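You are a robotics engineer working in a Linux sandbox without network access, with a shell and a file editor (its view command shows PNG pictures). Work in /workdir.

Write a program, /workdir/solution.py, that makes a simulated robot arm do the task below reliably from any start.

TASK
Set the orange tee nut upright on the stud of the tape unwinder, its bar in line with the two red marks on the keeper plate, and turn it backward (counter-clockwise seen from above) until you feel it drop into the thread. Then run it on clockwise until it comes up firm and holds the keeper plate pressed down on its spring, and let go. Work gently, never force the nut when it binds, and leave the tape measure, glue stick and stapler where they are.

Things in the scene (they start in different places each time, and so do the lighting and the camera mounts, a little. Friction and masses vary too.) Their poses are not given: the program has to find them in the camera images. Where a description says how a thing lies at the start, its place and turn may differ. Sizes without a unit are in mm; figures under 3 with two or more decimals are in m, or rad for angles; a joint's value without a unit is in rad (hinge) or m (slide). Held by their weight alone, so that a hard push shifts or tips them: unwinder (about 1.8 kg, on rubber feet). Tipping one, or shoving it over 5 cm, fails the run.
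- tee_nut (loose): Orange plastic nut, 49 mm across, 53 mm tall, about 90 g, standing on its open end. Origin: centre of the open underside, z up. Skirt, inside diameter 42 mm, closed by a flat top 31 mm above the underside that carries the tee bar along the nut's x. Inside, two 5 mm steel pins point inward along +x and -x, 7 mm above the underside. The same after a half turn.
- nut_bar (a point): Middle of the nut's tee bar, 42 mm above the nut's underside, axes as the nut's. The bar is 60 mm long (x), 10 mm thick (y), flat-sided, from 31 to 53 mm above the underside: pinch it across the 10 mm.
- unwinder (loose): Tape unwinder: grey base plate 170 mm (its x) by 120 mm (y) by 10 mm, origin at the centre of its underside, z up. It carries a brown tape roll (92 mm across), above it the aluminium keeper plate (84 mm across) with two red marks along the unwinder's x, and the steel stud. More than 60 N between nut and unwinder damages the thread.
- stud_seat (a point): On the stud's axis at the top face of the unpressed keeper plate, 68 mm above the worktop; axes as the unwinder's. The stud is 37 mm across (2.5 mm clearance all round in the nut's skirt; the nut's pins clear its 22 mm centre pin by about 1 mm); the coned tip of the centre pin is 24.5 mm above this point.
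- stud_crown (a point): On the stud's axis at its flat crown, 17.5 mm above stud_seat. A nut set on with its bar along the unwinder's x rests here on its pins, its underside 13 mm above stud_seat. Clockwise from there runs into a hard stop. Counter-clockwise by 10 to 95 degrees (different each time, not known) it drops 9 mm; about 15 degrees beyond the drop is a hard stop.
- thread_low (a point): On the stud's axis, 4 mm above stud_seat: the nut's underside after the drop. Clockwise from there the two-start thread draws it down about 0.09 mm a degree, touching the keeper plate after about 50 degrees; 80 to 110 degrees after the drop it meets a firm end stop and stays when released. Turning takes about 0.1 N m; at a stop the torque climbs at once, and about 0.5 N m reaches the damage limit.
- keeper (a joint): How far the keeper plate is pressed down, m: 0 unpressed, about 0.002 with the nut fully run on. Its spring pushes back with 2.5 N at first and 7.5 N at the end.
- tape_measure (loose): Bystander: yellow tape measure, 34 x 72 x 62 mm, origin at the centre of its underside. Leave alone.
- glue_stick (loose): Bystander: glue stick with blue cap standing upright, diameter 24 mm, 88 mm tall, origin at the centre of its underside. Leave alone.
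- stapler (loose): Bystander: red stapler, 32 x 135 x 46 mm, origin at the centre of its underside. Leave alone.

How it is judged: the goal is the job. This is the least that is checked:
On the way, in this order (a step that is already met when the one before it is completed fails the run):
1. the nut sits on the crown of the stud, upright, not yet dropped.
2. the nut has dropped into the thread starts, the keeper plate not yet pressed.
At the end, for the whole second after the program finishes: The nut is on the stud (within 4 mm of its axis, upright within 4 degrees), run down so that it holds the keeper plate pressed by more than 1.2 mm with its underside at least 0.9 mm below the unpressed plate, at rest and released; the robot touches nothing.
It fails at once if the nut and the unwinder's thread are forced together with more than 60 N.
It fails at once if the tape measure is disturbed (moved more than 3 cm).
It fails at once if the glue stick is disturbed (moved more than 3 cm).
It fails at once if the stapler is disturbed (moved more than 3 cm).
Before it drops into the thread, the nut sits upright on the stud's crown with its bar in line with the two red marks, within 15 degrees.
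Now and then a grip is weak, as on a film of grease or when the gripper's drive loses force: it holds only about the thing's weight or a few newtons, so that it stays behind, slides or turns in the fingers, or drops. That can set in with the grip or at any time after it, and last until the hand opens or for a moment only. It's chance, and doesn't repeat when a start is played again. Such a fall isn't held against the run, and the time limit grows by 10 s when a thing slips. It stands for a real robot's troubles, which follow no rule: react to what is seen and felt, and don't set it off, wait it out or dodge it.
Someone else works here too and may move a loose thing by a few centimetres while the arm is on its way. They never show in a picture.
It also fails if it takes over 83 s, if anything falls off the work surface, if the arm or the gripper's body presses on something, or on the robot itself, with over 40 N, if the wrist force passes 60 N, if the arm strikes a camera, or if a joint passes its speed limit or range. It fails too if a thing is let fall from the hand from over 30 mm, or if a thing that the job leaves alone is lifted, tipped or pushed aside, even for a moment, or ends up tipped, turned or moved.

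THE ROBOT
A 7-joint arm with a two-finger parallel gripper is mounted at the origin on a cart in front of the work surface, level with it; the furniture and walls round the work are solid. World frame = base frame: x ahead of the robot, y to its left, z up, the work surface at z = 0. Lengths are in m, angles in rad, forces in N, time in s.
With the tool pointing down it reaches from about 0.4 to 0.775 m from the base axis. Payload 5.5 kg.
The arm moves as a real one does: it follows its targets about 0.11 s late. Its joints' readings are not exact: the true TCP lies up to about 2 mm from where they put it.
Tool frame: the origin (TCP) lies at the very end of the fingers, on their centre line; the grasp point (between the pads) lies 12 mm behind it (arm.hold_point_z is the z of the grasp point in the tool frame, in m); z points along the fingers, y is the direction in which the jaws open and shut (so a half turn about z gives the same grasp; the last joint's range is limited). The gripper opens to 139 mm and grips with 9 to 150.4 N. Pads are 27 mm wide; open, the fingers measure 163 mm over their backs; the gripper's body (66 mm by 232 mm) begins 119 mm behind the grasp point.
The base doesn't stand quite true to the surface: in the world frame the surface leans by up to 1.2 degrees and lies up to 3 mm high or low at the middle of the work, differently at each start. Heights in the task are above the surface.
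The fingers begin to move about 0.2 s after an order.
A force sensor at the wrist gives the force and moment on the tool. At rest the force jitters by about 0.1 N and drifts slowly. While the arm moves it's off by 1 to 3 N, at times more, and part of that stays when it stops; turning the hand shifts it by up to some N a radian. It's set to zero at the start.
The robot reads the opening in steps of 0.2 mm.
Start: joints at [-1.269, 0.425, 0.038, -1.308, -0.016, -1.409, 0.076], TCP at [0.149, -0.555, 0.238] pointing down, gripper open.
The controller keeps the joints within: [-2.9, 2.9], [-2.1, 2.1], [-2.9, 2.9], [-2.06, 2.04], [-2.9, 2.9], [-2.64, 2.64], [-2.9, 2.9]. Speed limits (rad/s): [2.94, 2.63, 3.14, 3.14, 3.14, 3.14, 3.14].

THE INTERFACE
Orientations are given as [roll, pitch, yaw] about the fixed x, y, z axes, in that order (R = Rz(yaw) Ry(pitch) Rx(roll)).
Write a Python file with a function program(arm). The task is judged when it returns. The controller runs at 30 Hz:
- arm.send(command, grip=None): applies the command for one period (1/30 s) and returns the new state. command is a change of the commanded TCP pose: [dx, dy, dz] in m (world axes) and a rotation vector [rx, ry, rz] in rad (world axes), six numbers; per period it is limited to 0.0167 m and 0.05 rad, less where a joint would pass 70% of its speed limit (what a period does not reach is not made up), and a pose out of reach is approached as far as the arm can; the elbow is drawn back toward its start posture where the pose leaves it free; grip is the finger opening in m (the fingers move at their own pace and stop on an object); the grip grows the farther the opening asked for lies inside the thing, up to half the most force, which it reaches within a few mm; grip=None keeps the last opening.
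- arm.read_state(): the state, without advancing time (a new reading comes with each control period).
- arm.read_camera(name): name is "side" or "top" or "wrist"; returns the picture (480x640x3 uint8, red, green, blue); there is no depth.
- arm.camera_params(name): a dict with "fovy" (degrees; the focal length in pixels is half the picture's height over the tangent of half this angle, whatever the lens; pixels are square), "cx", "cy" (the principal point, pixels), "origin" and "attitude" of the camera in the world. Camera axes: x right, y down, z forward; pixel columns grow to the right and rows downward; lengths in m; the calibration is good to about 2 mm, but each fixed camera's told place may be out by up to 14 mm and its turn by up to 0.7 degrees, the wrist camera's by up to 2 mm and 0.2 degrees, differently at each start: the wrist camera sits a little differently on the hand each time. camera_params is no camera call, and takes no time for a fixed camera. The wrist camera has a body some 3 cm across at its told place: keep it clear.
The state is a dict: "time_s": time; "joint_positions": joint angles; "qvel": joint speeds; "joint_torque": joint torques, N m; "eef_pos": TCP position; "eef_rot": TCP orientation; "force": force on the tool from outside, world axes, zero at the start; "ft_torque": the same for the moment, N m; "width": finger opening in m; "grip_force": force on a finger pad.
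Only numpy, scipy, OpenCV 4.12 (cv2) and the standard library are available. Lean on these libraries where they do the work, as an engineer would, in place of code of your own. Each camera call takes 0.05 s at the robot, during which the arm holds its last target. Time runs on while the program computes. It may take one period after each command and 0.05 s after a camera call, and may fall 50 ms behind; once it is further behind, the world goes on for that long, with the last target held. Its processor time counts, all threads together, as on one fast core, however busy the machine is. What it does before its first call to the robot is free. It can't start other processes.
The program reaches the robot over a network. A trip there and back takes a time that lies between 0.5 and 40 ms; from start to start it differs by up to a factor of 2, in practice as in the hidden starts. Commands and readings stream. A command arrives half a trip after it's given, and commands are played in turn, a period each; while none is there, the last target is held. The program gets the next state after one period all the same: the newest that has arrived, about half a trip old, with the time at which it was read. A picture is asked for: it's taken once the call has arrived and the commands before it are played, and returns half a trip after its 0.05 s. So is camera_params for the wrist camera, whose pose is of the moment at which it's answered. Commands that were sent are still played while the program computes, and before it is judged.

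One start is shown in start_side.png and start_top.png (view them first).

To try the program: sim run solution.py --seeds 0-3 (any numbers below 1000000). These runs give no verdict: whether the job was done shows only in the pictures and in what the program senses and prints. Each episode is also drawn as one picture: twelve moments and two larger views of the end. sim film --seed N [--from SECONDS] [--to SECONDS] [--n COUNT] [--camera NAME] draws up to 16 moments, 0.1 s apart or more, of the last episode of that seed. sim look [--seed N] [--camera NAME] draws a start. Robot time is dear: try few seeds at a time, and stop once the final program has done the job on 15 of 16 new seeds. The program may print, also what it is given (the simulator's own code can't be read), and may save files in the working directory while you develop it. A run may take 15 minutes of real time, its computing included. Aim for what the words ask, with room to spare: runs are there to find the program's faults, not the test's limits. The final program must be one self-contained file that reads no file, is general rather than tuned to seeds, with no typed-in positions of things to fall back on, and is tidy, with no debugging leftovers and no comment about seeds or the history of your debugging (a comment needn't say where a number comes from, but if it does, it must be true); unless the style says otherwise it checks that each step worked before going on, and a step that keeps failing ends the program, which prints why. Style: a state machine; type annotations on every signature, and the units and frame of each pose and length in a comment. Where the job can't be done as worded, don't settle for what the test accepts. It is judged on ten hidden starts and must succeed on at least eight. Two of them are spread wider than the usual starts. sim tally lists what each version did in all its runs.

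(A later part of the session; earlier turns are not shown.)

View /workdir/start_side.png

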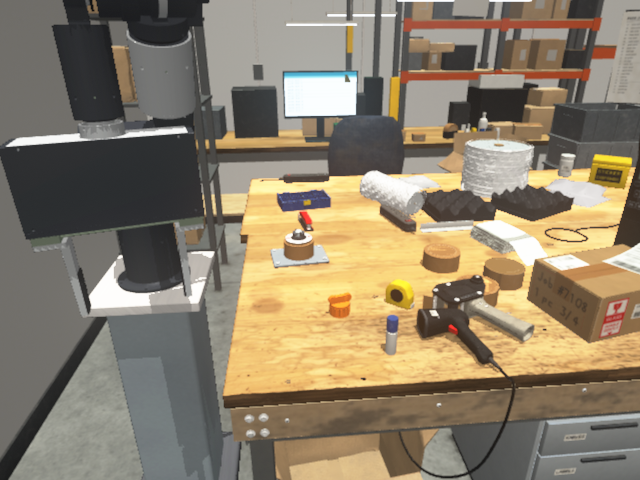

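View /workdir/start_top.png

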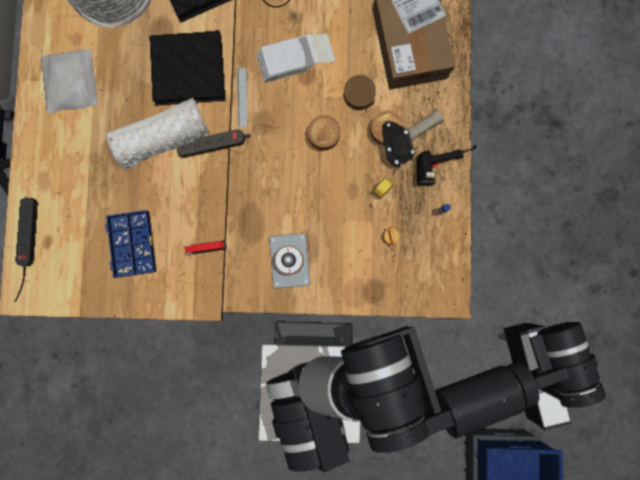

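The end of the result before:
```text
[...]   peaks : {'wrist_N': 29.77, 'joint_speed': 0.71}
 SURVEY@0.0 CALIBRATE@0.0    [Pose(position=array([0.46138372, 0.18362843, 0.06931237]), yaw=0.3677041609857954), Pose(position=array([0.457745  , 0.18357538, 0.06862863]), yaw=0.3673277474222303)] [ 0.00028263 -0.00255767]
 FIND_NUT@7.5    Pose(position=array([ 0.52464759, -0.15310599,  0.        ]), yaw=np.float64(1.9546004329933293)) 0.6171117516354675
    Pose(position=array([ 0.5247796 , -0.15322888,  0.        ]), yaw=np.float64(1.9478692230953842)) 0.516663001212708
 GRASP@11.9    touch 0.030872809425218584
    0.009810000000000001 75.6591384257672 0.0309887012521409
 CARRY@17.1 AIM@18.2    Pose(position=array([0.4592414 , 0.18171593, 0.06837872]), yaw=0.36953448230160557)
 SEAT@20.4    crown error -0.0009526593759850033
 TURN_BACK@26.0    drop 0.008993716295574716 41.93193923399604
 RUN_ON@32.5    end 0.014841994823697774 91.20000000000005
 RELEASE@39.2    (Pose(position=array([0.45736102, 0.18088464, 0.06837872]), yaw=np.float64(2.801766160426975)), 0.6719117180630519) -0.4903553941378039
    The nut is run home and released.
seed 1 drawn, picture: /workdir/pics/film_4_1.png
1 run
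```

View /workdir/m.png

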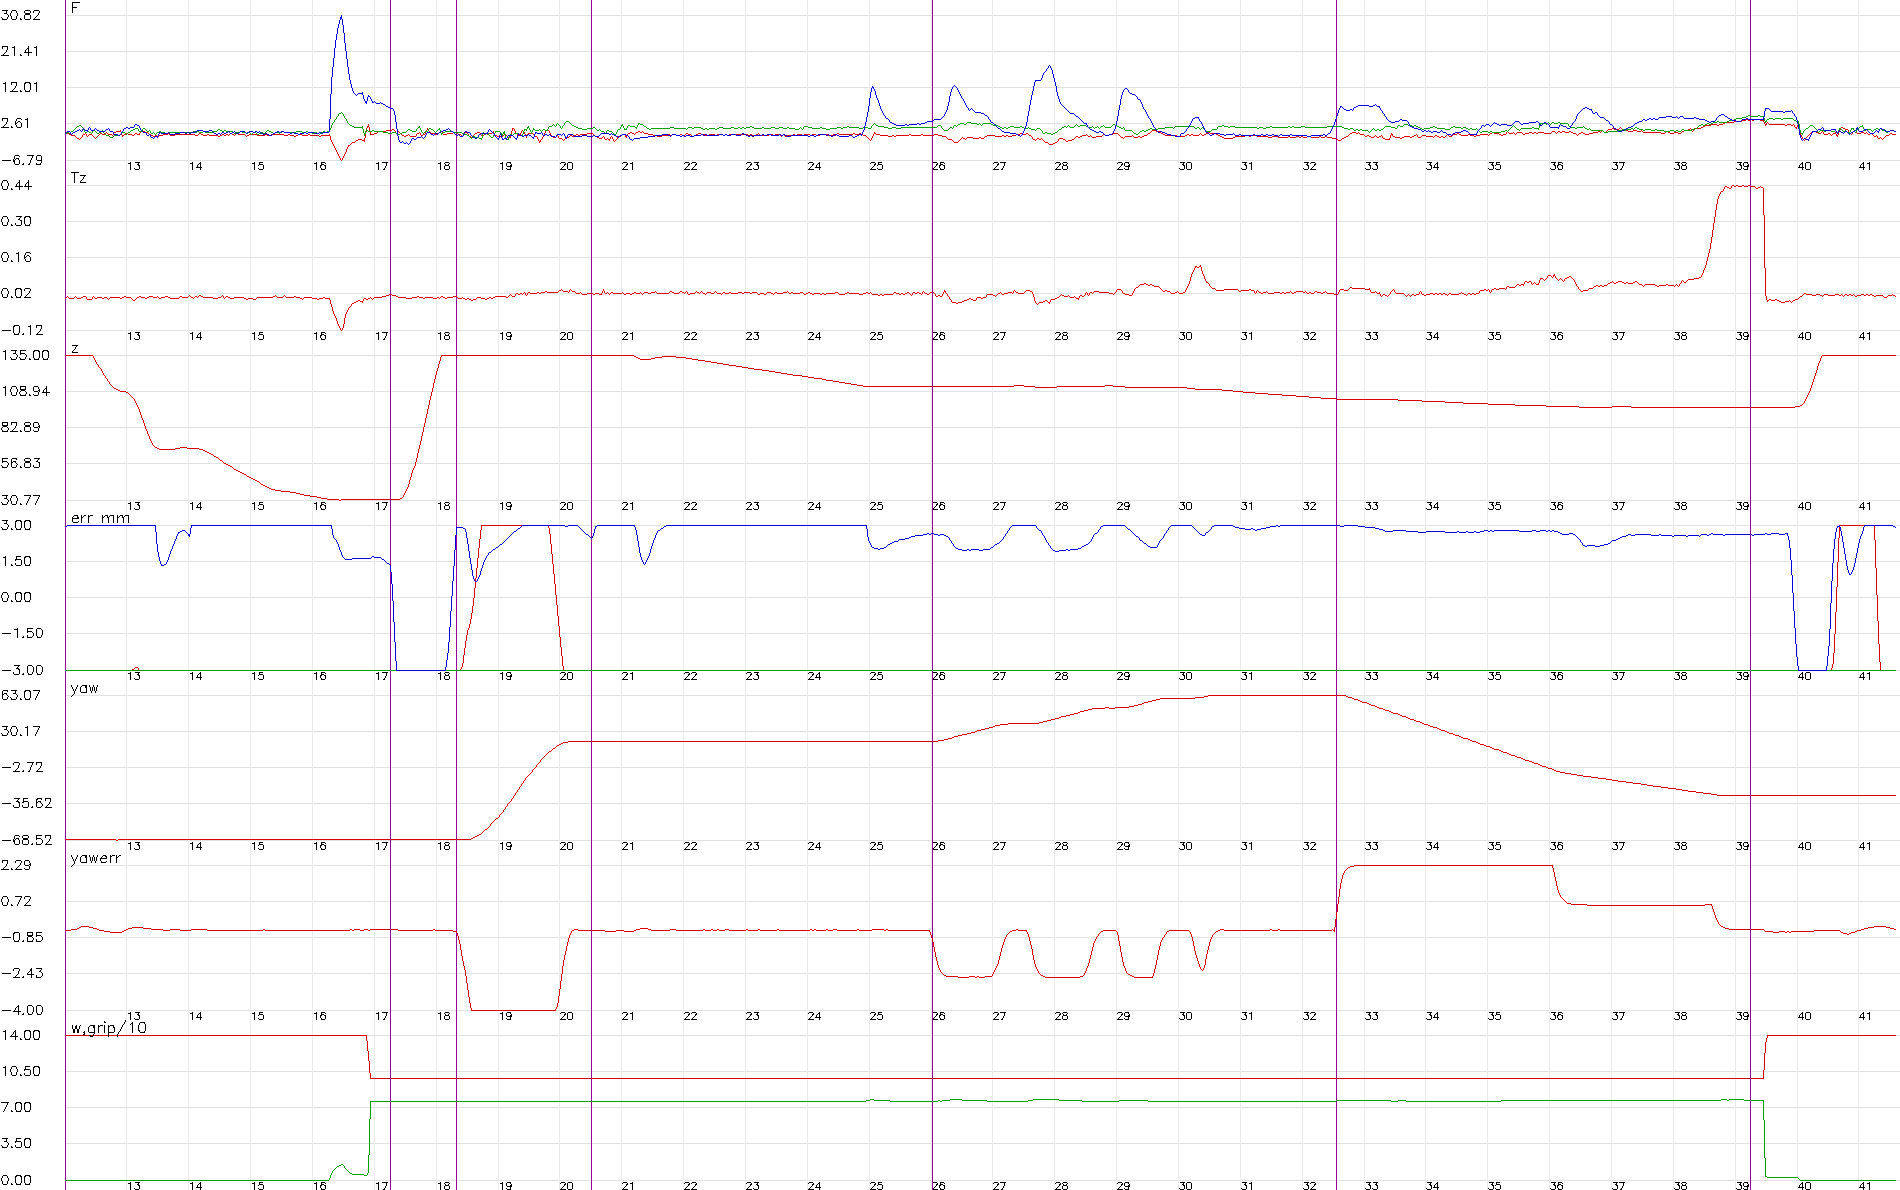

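```bash
cd /workdir; cat > sh.py <<'E'
import pickle,sys,cv2,numpy as np
log,shots,marks=pickle.load(open(f'd/s{sys.argv[1]}.pk','rb'))
I=[]
for m,n,im,p,st in shots:
    a=np.ascontiguousarray(cv2.resize(im[60:320,200:480,::-1],None,fx=1.7,fy=1.7)); cv2.putText(a,f"{m} {st['time_s']:.1f}",(5,20),0,.7,(255,0,0),2); I.append(a)
while len(I)%4: I.append(I[0]*0)
cv2.imwrite('m2.png',np.vstack([np.hstack(I[k:k+4]) for k in range(0,len(I),4)]))
E
python3 sh.py 1; python3 - <<'E'
import pickle,numpy as np
np.set_printoptions(precision=2,suppress=True,linewidth=200)
log,shots,marks=pickle.load(open('/workdir/d/s1.pk','rb'))
p0=log[0][1]['eef_pos'];y0=log[0][1]['eef_rot'][2]
for i,(c,s) in enumerate(log):
    t=s['time_s']
    if (t<7.5 and i%10==0) or 16.1<t<16.8 or (24.7<t<26.6 and i%2) or 38.3<t<38.9: print(round(t,2),round((p0+c[:3])[2]*1e3,2),round(s['eef_pos'][2]*1e3,2),(s['eef_pos']-p0-c[:3])*1e3,s['force'],s['ft_torque'],np.degrees([y0+c[5],s['eef_rot'][2]]),np.degrees(s['eef_rot'][:2]),s['joint_positions'][[3,6]])
E
```

View /workdir/m2.png

```text
0.12 237.83 237.86 [-0.06 -0.21  0.02] [ 0.04  0.21 -0.03] [-0.  0. -0.] [-74.99 -75.  ] [-179.99    0.08] [-1.31  0.08]
0.46 235.1 235.65 [ -5.19 -14.99   0.55] [-0.66 -0.86 -0.16] [-0.09  0.04 -0.01] [-74.23 -74.73] [179.97   0.18] [-1.34  0.08]
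0.79 228.08 231.78 [ -9.28 -30.44   3.7 ] [-0.33 -0.55 -0.05] [-0.07  0.02 -0.  ] [-72.27 -73.22] [179.97   0.05] [-1.48  0.1 ]
1.12 217.51 222.9 [-12.84 -42.78   5.39] [-0.56 -0.56 -0.35] [-0.04 -0.03  0.  ] [-69.32 -70.68] [179.98   0.02] [-1.68  0.18]
1.46 204.49 211.13 [-15.44 -50.83   6.63] [ 0.94  1.2  -1.05] [-0.04  0.02  0.  ] [-65.68 -67.4 ] [-179.98   -0.02] [-1.9   0.34]
1.79 190.37 199.6 [-16.33 -57.66   9.22] [-1.1   2.34  1.02] [ 0.13 -0.02  0.  ] [-61.74 -63.87] [-179.7    -0.32] [-2.05  0.62]
2.12 176.62 185.92 [-18.86 -66.38   9.29] [-0.31  2.41  0.12] [ 0.04 -0.02  0.  ] [-57.9  -59.78] [-179.69   -0.03] [-2.05  0.98]
2.46 164.67 173.13 [-17.92 -59.5    8.46] [0.35 0.45 0.04] [ 0.04 -0.02  0.  ] [-54.57 -56.21] [-179.8    -0.05] [-2.04  1.25]
2.79 155.76 162.38 [-14.76 -47.38   6.62] [0.09 0.84 1.32] [ 0.07 -0.03  0.  ] [-52.08 -53.51] [-179.9     0.05] [-1.96  1.41]
3.12 150.82 155.04 [ -9.14 -31.59   4.21] [0.49 0.46 0.42] [ 0.08 -0.04  0.  ] [-50.7  -51.66] [-179.96    0.02] [-1.88  1.5 ]
3.46 150.0 152.48 [ -4.68 -17.45   2.48] [0.25 0.73 0.08] [ 0.06 -0.03  0.01] [-50.47 -50.92] [-179.97   -0.02] [-1.84  1.52]
3.79 150.0 152.92 [ -4.45 -17.82   2.92] [ 0.42  0.52 -0.17] [ 0.   -0.01  0.  ] [-50.47 -51.04] [-179.95   -0.02] [-1.84  1.52]
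4.12 150.0 152.56 [ -4.67 -17.61   2.57] [ 0.11  0.31 -0.17] [ 0.   -0.02  0.01] [-50.47 -51.01] [-179.99   -0.  ] [-1.83  1.51]
4.46 150.0 152.52 [ -4.73 -17.58   2.53] [0.13 0.27 0.02] [ 0.   -0.02  0.01] [-50.47 -51.  ] [-179.99    0.  ] [-1.83  1.51]
4.79 149.06 152.61 [ -6.22 -23.59   3.55] [-0.24 -0.51  0.14] [-0.09  0.01  0.  ] [-50.27 -50.99] [-179.98   -0.  ] [-1.83  1.51]
5.12 147.46 149.14 [ -5.22 -18.23   1.68] [ 0.92  0.44 -0.03] [ 0.04 -0.08  0.01] [-49.94 -50.44] [179.9    0.02] [-1.8   1.52]
5.57 147.46 149.84 [ -5.08 -16.23   2.38] [0.53 0.64 0.37] [ 0.02 -0.02  0.  ] [-48.68 -50.41] [179.98   0.  ] [-1.79  1.52]
5.9 147.46 150.09 [-7.08 -9.09  2.63] [-0.43  1.22 -0.26] [ 0.04 -0.    0.  ] [-35.31 -42.68] [179.93   0.07] [-1.8   1.37]
6.23 147.46 150.26 [-7.88 -5.14  2.8 ] [-0.22  1.93  0.14] [ 0.02 -0.02  0.  ] [-11.58 -22.51] [179.98   0.1 ] [-1.83  0.97]
6.57 147.46 150.36 [-7.71 -5.45  2.9 ] [-0.43  1.47  0.22] [-0.   -0.03  0.02] [14.41  3.46] [-179.97    0.09] [-1.85  0.46]
6.9 147.46 150.42 [-6.73 -9.75  2.96] [ 0.12  0.88 -0.47] [-0.01 -0.02  0.03] [33.81 26.38] [-179.94    0.06] [-1.87  0.  ]
7.23 147.46 150.46 [ -5.19 -16.14   3.  ] [ 0.05  0.66 -0.61] [-0.02 -0.04  0.03] [40.06 38.54] [-179.97    0.05] [-1.87 -0.24]
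16.11 28.83 32.43 [ -4.74 -17.6    3.6 ] [-0.21 -0.37 -0.01] [-0.   -0.01  0.  ] [-67.87 -68.4 ] [-180.    0.] [-1.66  0.92]
16.14 28.56 32.17 [ -4.72 -17.59   3.6 ] [-0.13 -0.01 -0.14] [-0.   -0.01 -0.  ] [-67.87 -68.4 ] [-179.99    0.  ] [-1.66  0.92]
16.18 28.3 31.88 [ -4.75 -17.58   3.59] [-0.14  0.18  0.16] [-0.   -0.01  0.  ] [-67.87 -68.4 ] [-180.    0.] [-1.66  0.92]
16.21 28.03 31.63 [ -4.72 -17.62   3.61] [-0.12  0.02 -0.03] [-0. -0. -0.] [-67.87 -68.4 ] [-180.    0.] [-1.66  0.92]
16.24 27.76 31.37 [ -4.72 -17.6    3.61] [-0.03  0.37  0.1 ] [-0. -0. -0.] [-67.87 -68.4 ] [-179.99    0.  ] [-1.66  0.92]
16.27 27.5 31.12 [ -4.71 -17.59   3.62] [0.15 0.32 0.39] [ 0. -0. -0.] [-67.87 -68.4 ] [-179.99    0.  ] [-1.66  0.92]
16.31 27.23 30.93 [ -4.77 -17.63   3.7 ] [-1.52  1.64 13.28] [ 0.34  0.69 -0.03] [-67.87 -68.4 ] [179.99   0.  ] [-1.66  0.92]
16.34 28.39 30.87 [ -4.82 -17.71   2.48] [-2.3   2.63 18.26] [ 0.67  1.03 -0.05] [-67.87 -68.4 ] [179.98   0.  ] [-1.66  0.92]
16.38 28.44 30.85 [ -4.77 -17.71   2.41] [-3.32  3.33 23.17] [ 0.82  1.41 -0.07] [-67.87 -68.4 ] [179.98   0.  ] [-1.66  0.92]
16.41 28.57 30.83 [ -4.78 -17.76   2.26] [-4.39  4.07 26.45] [ 1.02  1.71 -0.09] [-67.87 -68.41] [179.98   0.  ] [-1.66  0.92]
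16.44 28.76 30.77 [ -4.78 -17.72   2.01] [-5.46  4.94 28.98] [ 1.23  2.12 -0.11] [-67.87 -68.41] [179.97   0.  ] [-1.66  0.92]
16.48 28.97 30.78 [ -4.73 -17.79   1.81] [-6.38  5.34 30.55] [ 1.35  2.4  -0.12] [-67.87 -68.42] [179.97   0.  ] [-1.66  0.92]
16.51 29.16 30.82 [ -4.72 -17.77   1.67] [-5.75  4.76 27.4 ] [ 1.24  2.14 -0.11] [-67.87 -68.42] [179.96   0.  ] [-1.66  0.92]
16.54 29.29 30.86 [ -4.64 -17.76   1.57] [-4.79  3.64 22.05] [ 0.88  1.68 -0.07] [-67.87 -68.41] [179.97   0.  ] [-1.66  0.92]
16.57 29.33 30.9 [ -4.56 -17.76   1.57] [-2.55  2.43 16.17] [ 0.59  1.12 -0.04] [-67.87 -68.4 ] [179.97  -0.  ] [-1.66  0.92]
16.61 29.33 30.93 [ -4.52 -17.78   1.59] [-2.27  1.94 13.  ] [ 0.47  0.92 -0.03] [-67.87 -68.39] [179.97  -0.01] [-1.66  0.92]
16.64 29.33 30.94 [ -4.56 -17.79   1.61] [-1.73  1.67 11.24] [ 0.39  0.8  -0.02] [-67.87 -68.39] [179.97  -0.01] [-1.66  0.92]
16.68 29.33 30.95 [ -4.53 -17.78   1.61] [-1.72  1.45 10.1 ] [ 0.34  0.68 -0.02] [-67.87 -68.39] [179.97  -0.  ] [-1.66  0.92]
16.71 29.33 30.95 [ -4.54 -17.76   1.62] [-1.36  1.43  9.68] [ 0.32  0.6  -0.01] [-67.87 -68.39] [179.97  -0.  ] [-1.66  0.92]
16.74 29.33 30.95 [ -4.54 -17.77   1.61] [-1.15  1.47 10.13] [ 0.31  0.57 -0.01] [-67.87 -68.39] [179.97  -0.  ] [-1.66  0.92]
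16.77 29.33 30.95 [ -4.56 -17.76   1.61] [-1.16  1.28 10.11] [ 0.31  0.56 -0.01] [-67.87 -68.39] [179.97   0.  ] [-1.66  0.92]
24.75 110.27 113.76 [ -4.68 -17.61   3.48] [ 0.37  1.41 -1.1 ] [ 0.01 -0.01  0.02] [21.7  21.17] [-180.   -0.] [-1.75  0.07]
24.82 109.81 113.29 [ -4.7  -17.58   3.49] [ 0.13  1.28 -0.77] [ 0.01 -0.01  0.02] [21.7  21.18] [-179.99    0.  ] [-1.75  0.07]
24.88 109.34 112.83 [ -4.7  -17.58   3.49] [ 0.19  1.04 -0.67] [ 0.01 -0.02  0.01] [21.7  21.17] [-179.99   -0.  ] [-1.75  0.07]
24.95 108.87 112.43 [ -4.65 -17.58   3.55] [-0.27  1.28  3.39] [-0.    0.19  0.02] [21.7  21.17] [-180.     -0.01] [-1.75  0.07]
25.02 109.91 112.13 [ -4.6  -17.61   2.22] [-1.21  1.07  9.99] [0.01 0.57 0.02] [21.7  21.17] [180.    -0.01] [-1.75  0.07]
25.08 110.04 112.06 [ -4.64 -17.67   2.02] [ 0.67  2.37 11.27] [0.34 0.   0.02] [21.7  21.18] [179.99  -0.01] [-1.75  0.07]
25.15 110.16 112.13 [ -4.7  -17.66   1.97] [0.12 1.69 7.99] [0.16 0.12 0.01] [21.7  21.18] [180.    -0.01] [-1.75  0.07]
25.22 110.22 112.24 [ -4.7  -17.63   2.02] [0.04 1.62 5.44] [0.09 0.14 0.01] [21.7  21.18] [180.    -0.03] [-1.75  0.07]
25.28 110.23 112.36 [ -4.69 -17.6    2.13] [0.06 1.34 3.77] [0.04 0.16 0.01] [21.7  21.18] [-180.     -0.04] [-1.75  0.07]
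25.35 110.21 112.43 [ -4.65 -17.59   2.22] [-0.29  1.03  2.67] [0.01 0.17 0.01] [21.7  21.17] [-179.99   -0.05] [-1.75  0.07]
25.42 110.18 112.5 [ -4.67 -17.61   2.33] [-0.27  1.32  2.1 ] [0.02 0.09 0.02] [21.7  21.17] [-179.99   -0.04] [-1.75  0.07]
25.48 110.13 112.51 [ -4.68 -17.59   2.38] [0.03 1.14 1.9 ] [0.02 0.08 0.02] [21.7  21.17] [-179.99   -0.03] [-1.75  0.07]
25.55 110.08 112.5 [ -4.68 -17.63   2.42] [0.07 1.23 1.76] [0.02 0.07 0.01] [21.7  21.17] [-180.     -0.01] [-1.75  0.07]
25.62 110.03 112.49 [ -4.7  -17.6    2.45] [0.09 1.42 2.  ] [0.02 0.07 0.02] [21.7  21.17] [-179.99   -0.01] [-1.74  0.07]
25.68 109.99 112.49 [ -4.7  -17.58   2.51] [0.01 1.21 2.17] [0.02 0.07 0.01] [21.7  21.17] [-179.99   -0.01] [-1.74  0.06]
25.75 109.94 112.49 [ -4.67 -17.61   2.55] [0.06 1.36 2.19] [0.02 0.07 0.02] [21.7  21.17] [-180.     -0.01] [-1.74  0.06]
25.82 109.9 112.46 [ -4.69 -17.6    2.56] [-0.01  1.24  2.26] [0.01 0.08 0.02] [21.7  21.17] [-180.   -0.] [-1.74  0.06]
25.88 109.86 112.46 [ -4.68 -17.6    2.61] [0.06 1.23 2.51] [0.01 0.1  0.03] [21.7  21.17] [-180.   -0.] [-1.74  0.06]
25.95 109.82 112.46 [ -4.68 -17.6    2.64] [0.05 1.39 2.99] [0.01 0.1  0.02] [21.7  21.17] [-180.     -0.01] [-1.74  0.06]
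26.02 109.79 112.43 [ -4.67 -17.61   2.63] [-0.07  1.32  2.94] [0.   0.11 0.03] [22.12 21.17] [-180.     -0.01] [-1.74  0.06]
26.08 109.77 112.39 [ -4.67 -17.6    2.62] [0.24 1.42 3.54] [0.06 0.12 0.01] [23.03 21.23] [-180.   -0.] [-1.74  0.06]
26.15 109.75 112.36 [ -4.7  -17.59   2.61] [-0.13  1.75  3.36] [0.22 0.16 0.01] [24.03 21.71] [-180.    0.] [-1.74  0.05]
26.22 109.74 112.31 [ -4.74 -17.3    2.57] [-0.41  0.43  4.61] [-0.26  0.3   0.03] [25.02 22.52] [-179.98    0.01] [-1.74  0.04]
26.28 109.75 112.22 [ -4.58 -17.01   2.47] [-0.95  0.86  7.44] [-0.08  0.49  0.01] [26.02 23.48] [-179.97    0.01] [-1.74  0.02]
26.35 109.84 112.07 [ -4.54 -16.81   2.23] [-1.43  1.15 11.76] [ 0.08  0.63 -0.02] [27.02 24.47] [-179.96    0.02] [-1.74  0.01]
26.42 109.99 112.03 [ -4.47 -16.76   2.04] [-1.71  1.69 11.72] [ 0.19  0.56 -0.02] [28.02 25.46] [-179.96    0.02] [-1.74 -0.01]
26.48 110.13 112.1 [ -4.45 -16.69   1.97] [-1.09  2.36  9.83] [ 0.27  0.46 -0.02] [29.02 26.45] [-179.95    0.02] [-1.74 -0.03]
26.55 110.23 112.18 [ -4.42 -16.62   1.95] [-1.05  2.    7.59] [ 0.32  0.36 -0.01] [30.02 27.45] [-179.95    0.01] [-1.74 -0.04]
38.32 94.97 97.55 [ -4.56 -17.47   2.57] [1.11 0.86 3.8 ] [ 0.09 -0.15  0.07] [-25.17 -24.62] [-179.98   -0.01] [-1.72  0.79]
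38.35 94.97 97.53 [ -4.56 -17.4    2.56] [1.92 0.9  3.87] [ 0.14 -0.19  0.08] [-25.43 -24.88] [-179.97   -0.01] [-1.72  0.8 ]
38.38 94.97 97.55 [ -4.52 -17.4    2.57] [1.89 1.29 3.66] [ 0.19 -0.23  0.08] [-25.7  -25.15] [-179.97   -0.01] [-1.72  0.8 ]
38.42 94.97 97.52 [ -4.54 -17.34   2.54] [1.83 1.79 3.45] [ 0.24 -0.28  0.08] [-25.97 -25.41] [-179.97   -0.01] [-1.72  0.81]
38.45 94.97 97.57 [ -4.46 -17.34   2.6 ] [1.99 2.08 3.44] [ 0.3  -0.31  0.08] [-26.23 -25.68] [-179.96   -0.02] [-1.72  0.81]
38.48 94.97 97.56 [ -4.48 -17.29   2.59] [2.31 1.85 3.32] [ 0.34 -0.36  0.1 ] [-26.5  -25.94] [-179.96   -0.01] [-1.72  0.82]
38.52 94.96 97.55 [ -4.49 -17.27   2.59] [2.58 2.03 3.15] [ 0.38 -0.4   0.13] [-26.77 -26.2 ] [-179.96   -0.01] [-1.72  0.82]
38.55 94.96 97.54 [ -4.47 -17.28   2.58] [2.7  2.36 2.84] [ 0.42 -0.44  0.15] [-27.03 -26.47] [-179.96   -0.01] [-1.72  0.83]
38.58 94.95 97.55 [ -4.47 -17.28   2.6 ] [2.5  2.23 2.63] [ 0.46 -0.47  0.18] [-27.3  -26.73] [-179.96   -0.02] [-1.72  0.83]
38.62 94.93 97.58 [ -4.44 -17.26   2.65] [2.76 2.42 2.93] [ 0.49 -0.5   0.23] [-27.57 -26.99] [-179.95   -0.02] [-1.72  0.84]
38.65 94.93 97.55 [ -4.46 -17.26   2.62] [2.9  2.72 3.  ] [ 0.52 -0.52  0.28] [-27.57 -27.25] [-179.96   -0.02] [-1.72  0.84]
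38.68 94.93 97.53 [ -4.48 -17.27   2.59] [2.74 2.74 3.12] [ 0.56 -0.54  0.33] [-27.57 -27.51] [-179.96   -0.01] [-1.72  0.85]
38.72 94.93 97.54 [ -4.46 -17.32   2.6 ] [2.69 2.78 3.98] [ 0.61 -0.56  0.38] [-27.57 -27.74] [-179.96   -0.02] [-1.72  0.85]
38.75 94.93 97.54 [ -4.46 -17.29   2.6 ] [2.94 2.69 4.39] [ 0.65 -0.56  0.4 ] [-27.57 -27.87] [-179.97   -0.02] [-1.72  0.85]
38.78 94.93 97.53 [ -4.45 -17.27   2.59] [2.89 2.74 4.8 ] [ 0.64 -0.57  0.42] [-27.57 -27.95] [-179.97   -0.02] [-1.72  0.85]
38.82 94.93 97.52 [ -4.45 -17.28   2.58] [2.97 2.62 4.82] [ 0.64 -0.61  0.42] [-27.57 -27.99] [-179.97   -0.02] [-1.72  0.86]
38.85 94.93 97.53 [ -4.45 -17.26   2.59] [3.34 2.67 4.25] [ 0.65 -0.66  0.44] [-27.57 -28.02] [-179.97   -0.02] [-1.72  0.86]
38.88 94.93 97.54 [ -4.47 -17.28   2.6 ] [3.3  2.92 3.83] [ 0.69 -0.7   0.44] [-27.57 -28.04] [-179.97   -0.02] [-1.72  0.86]
```

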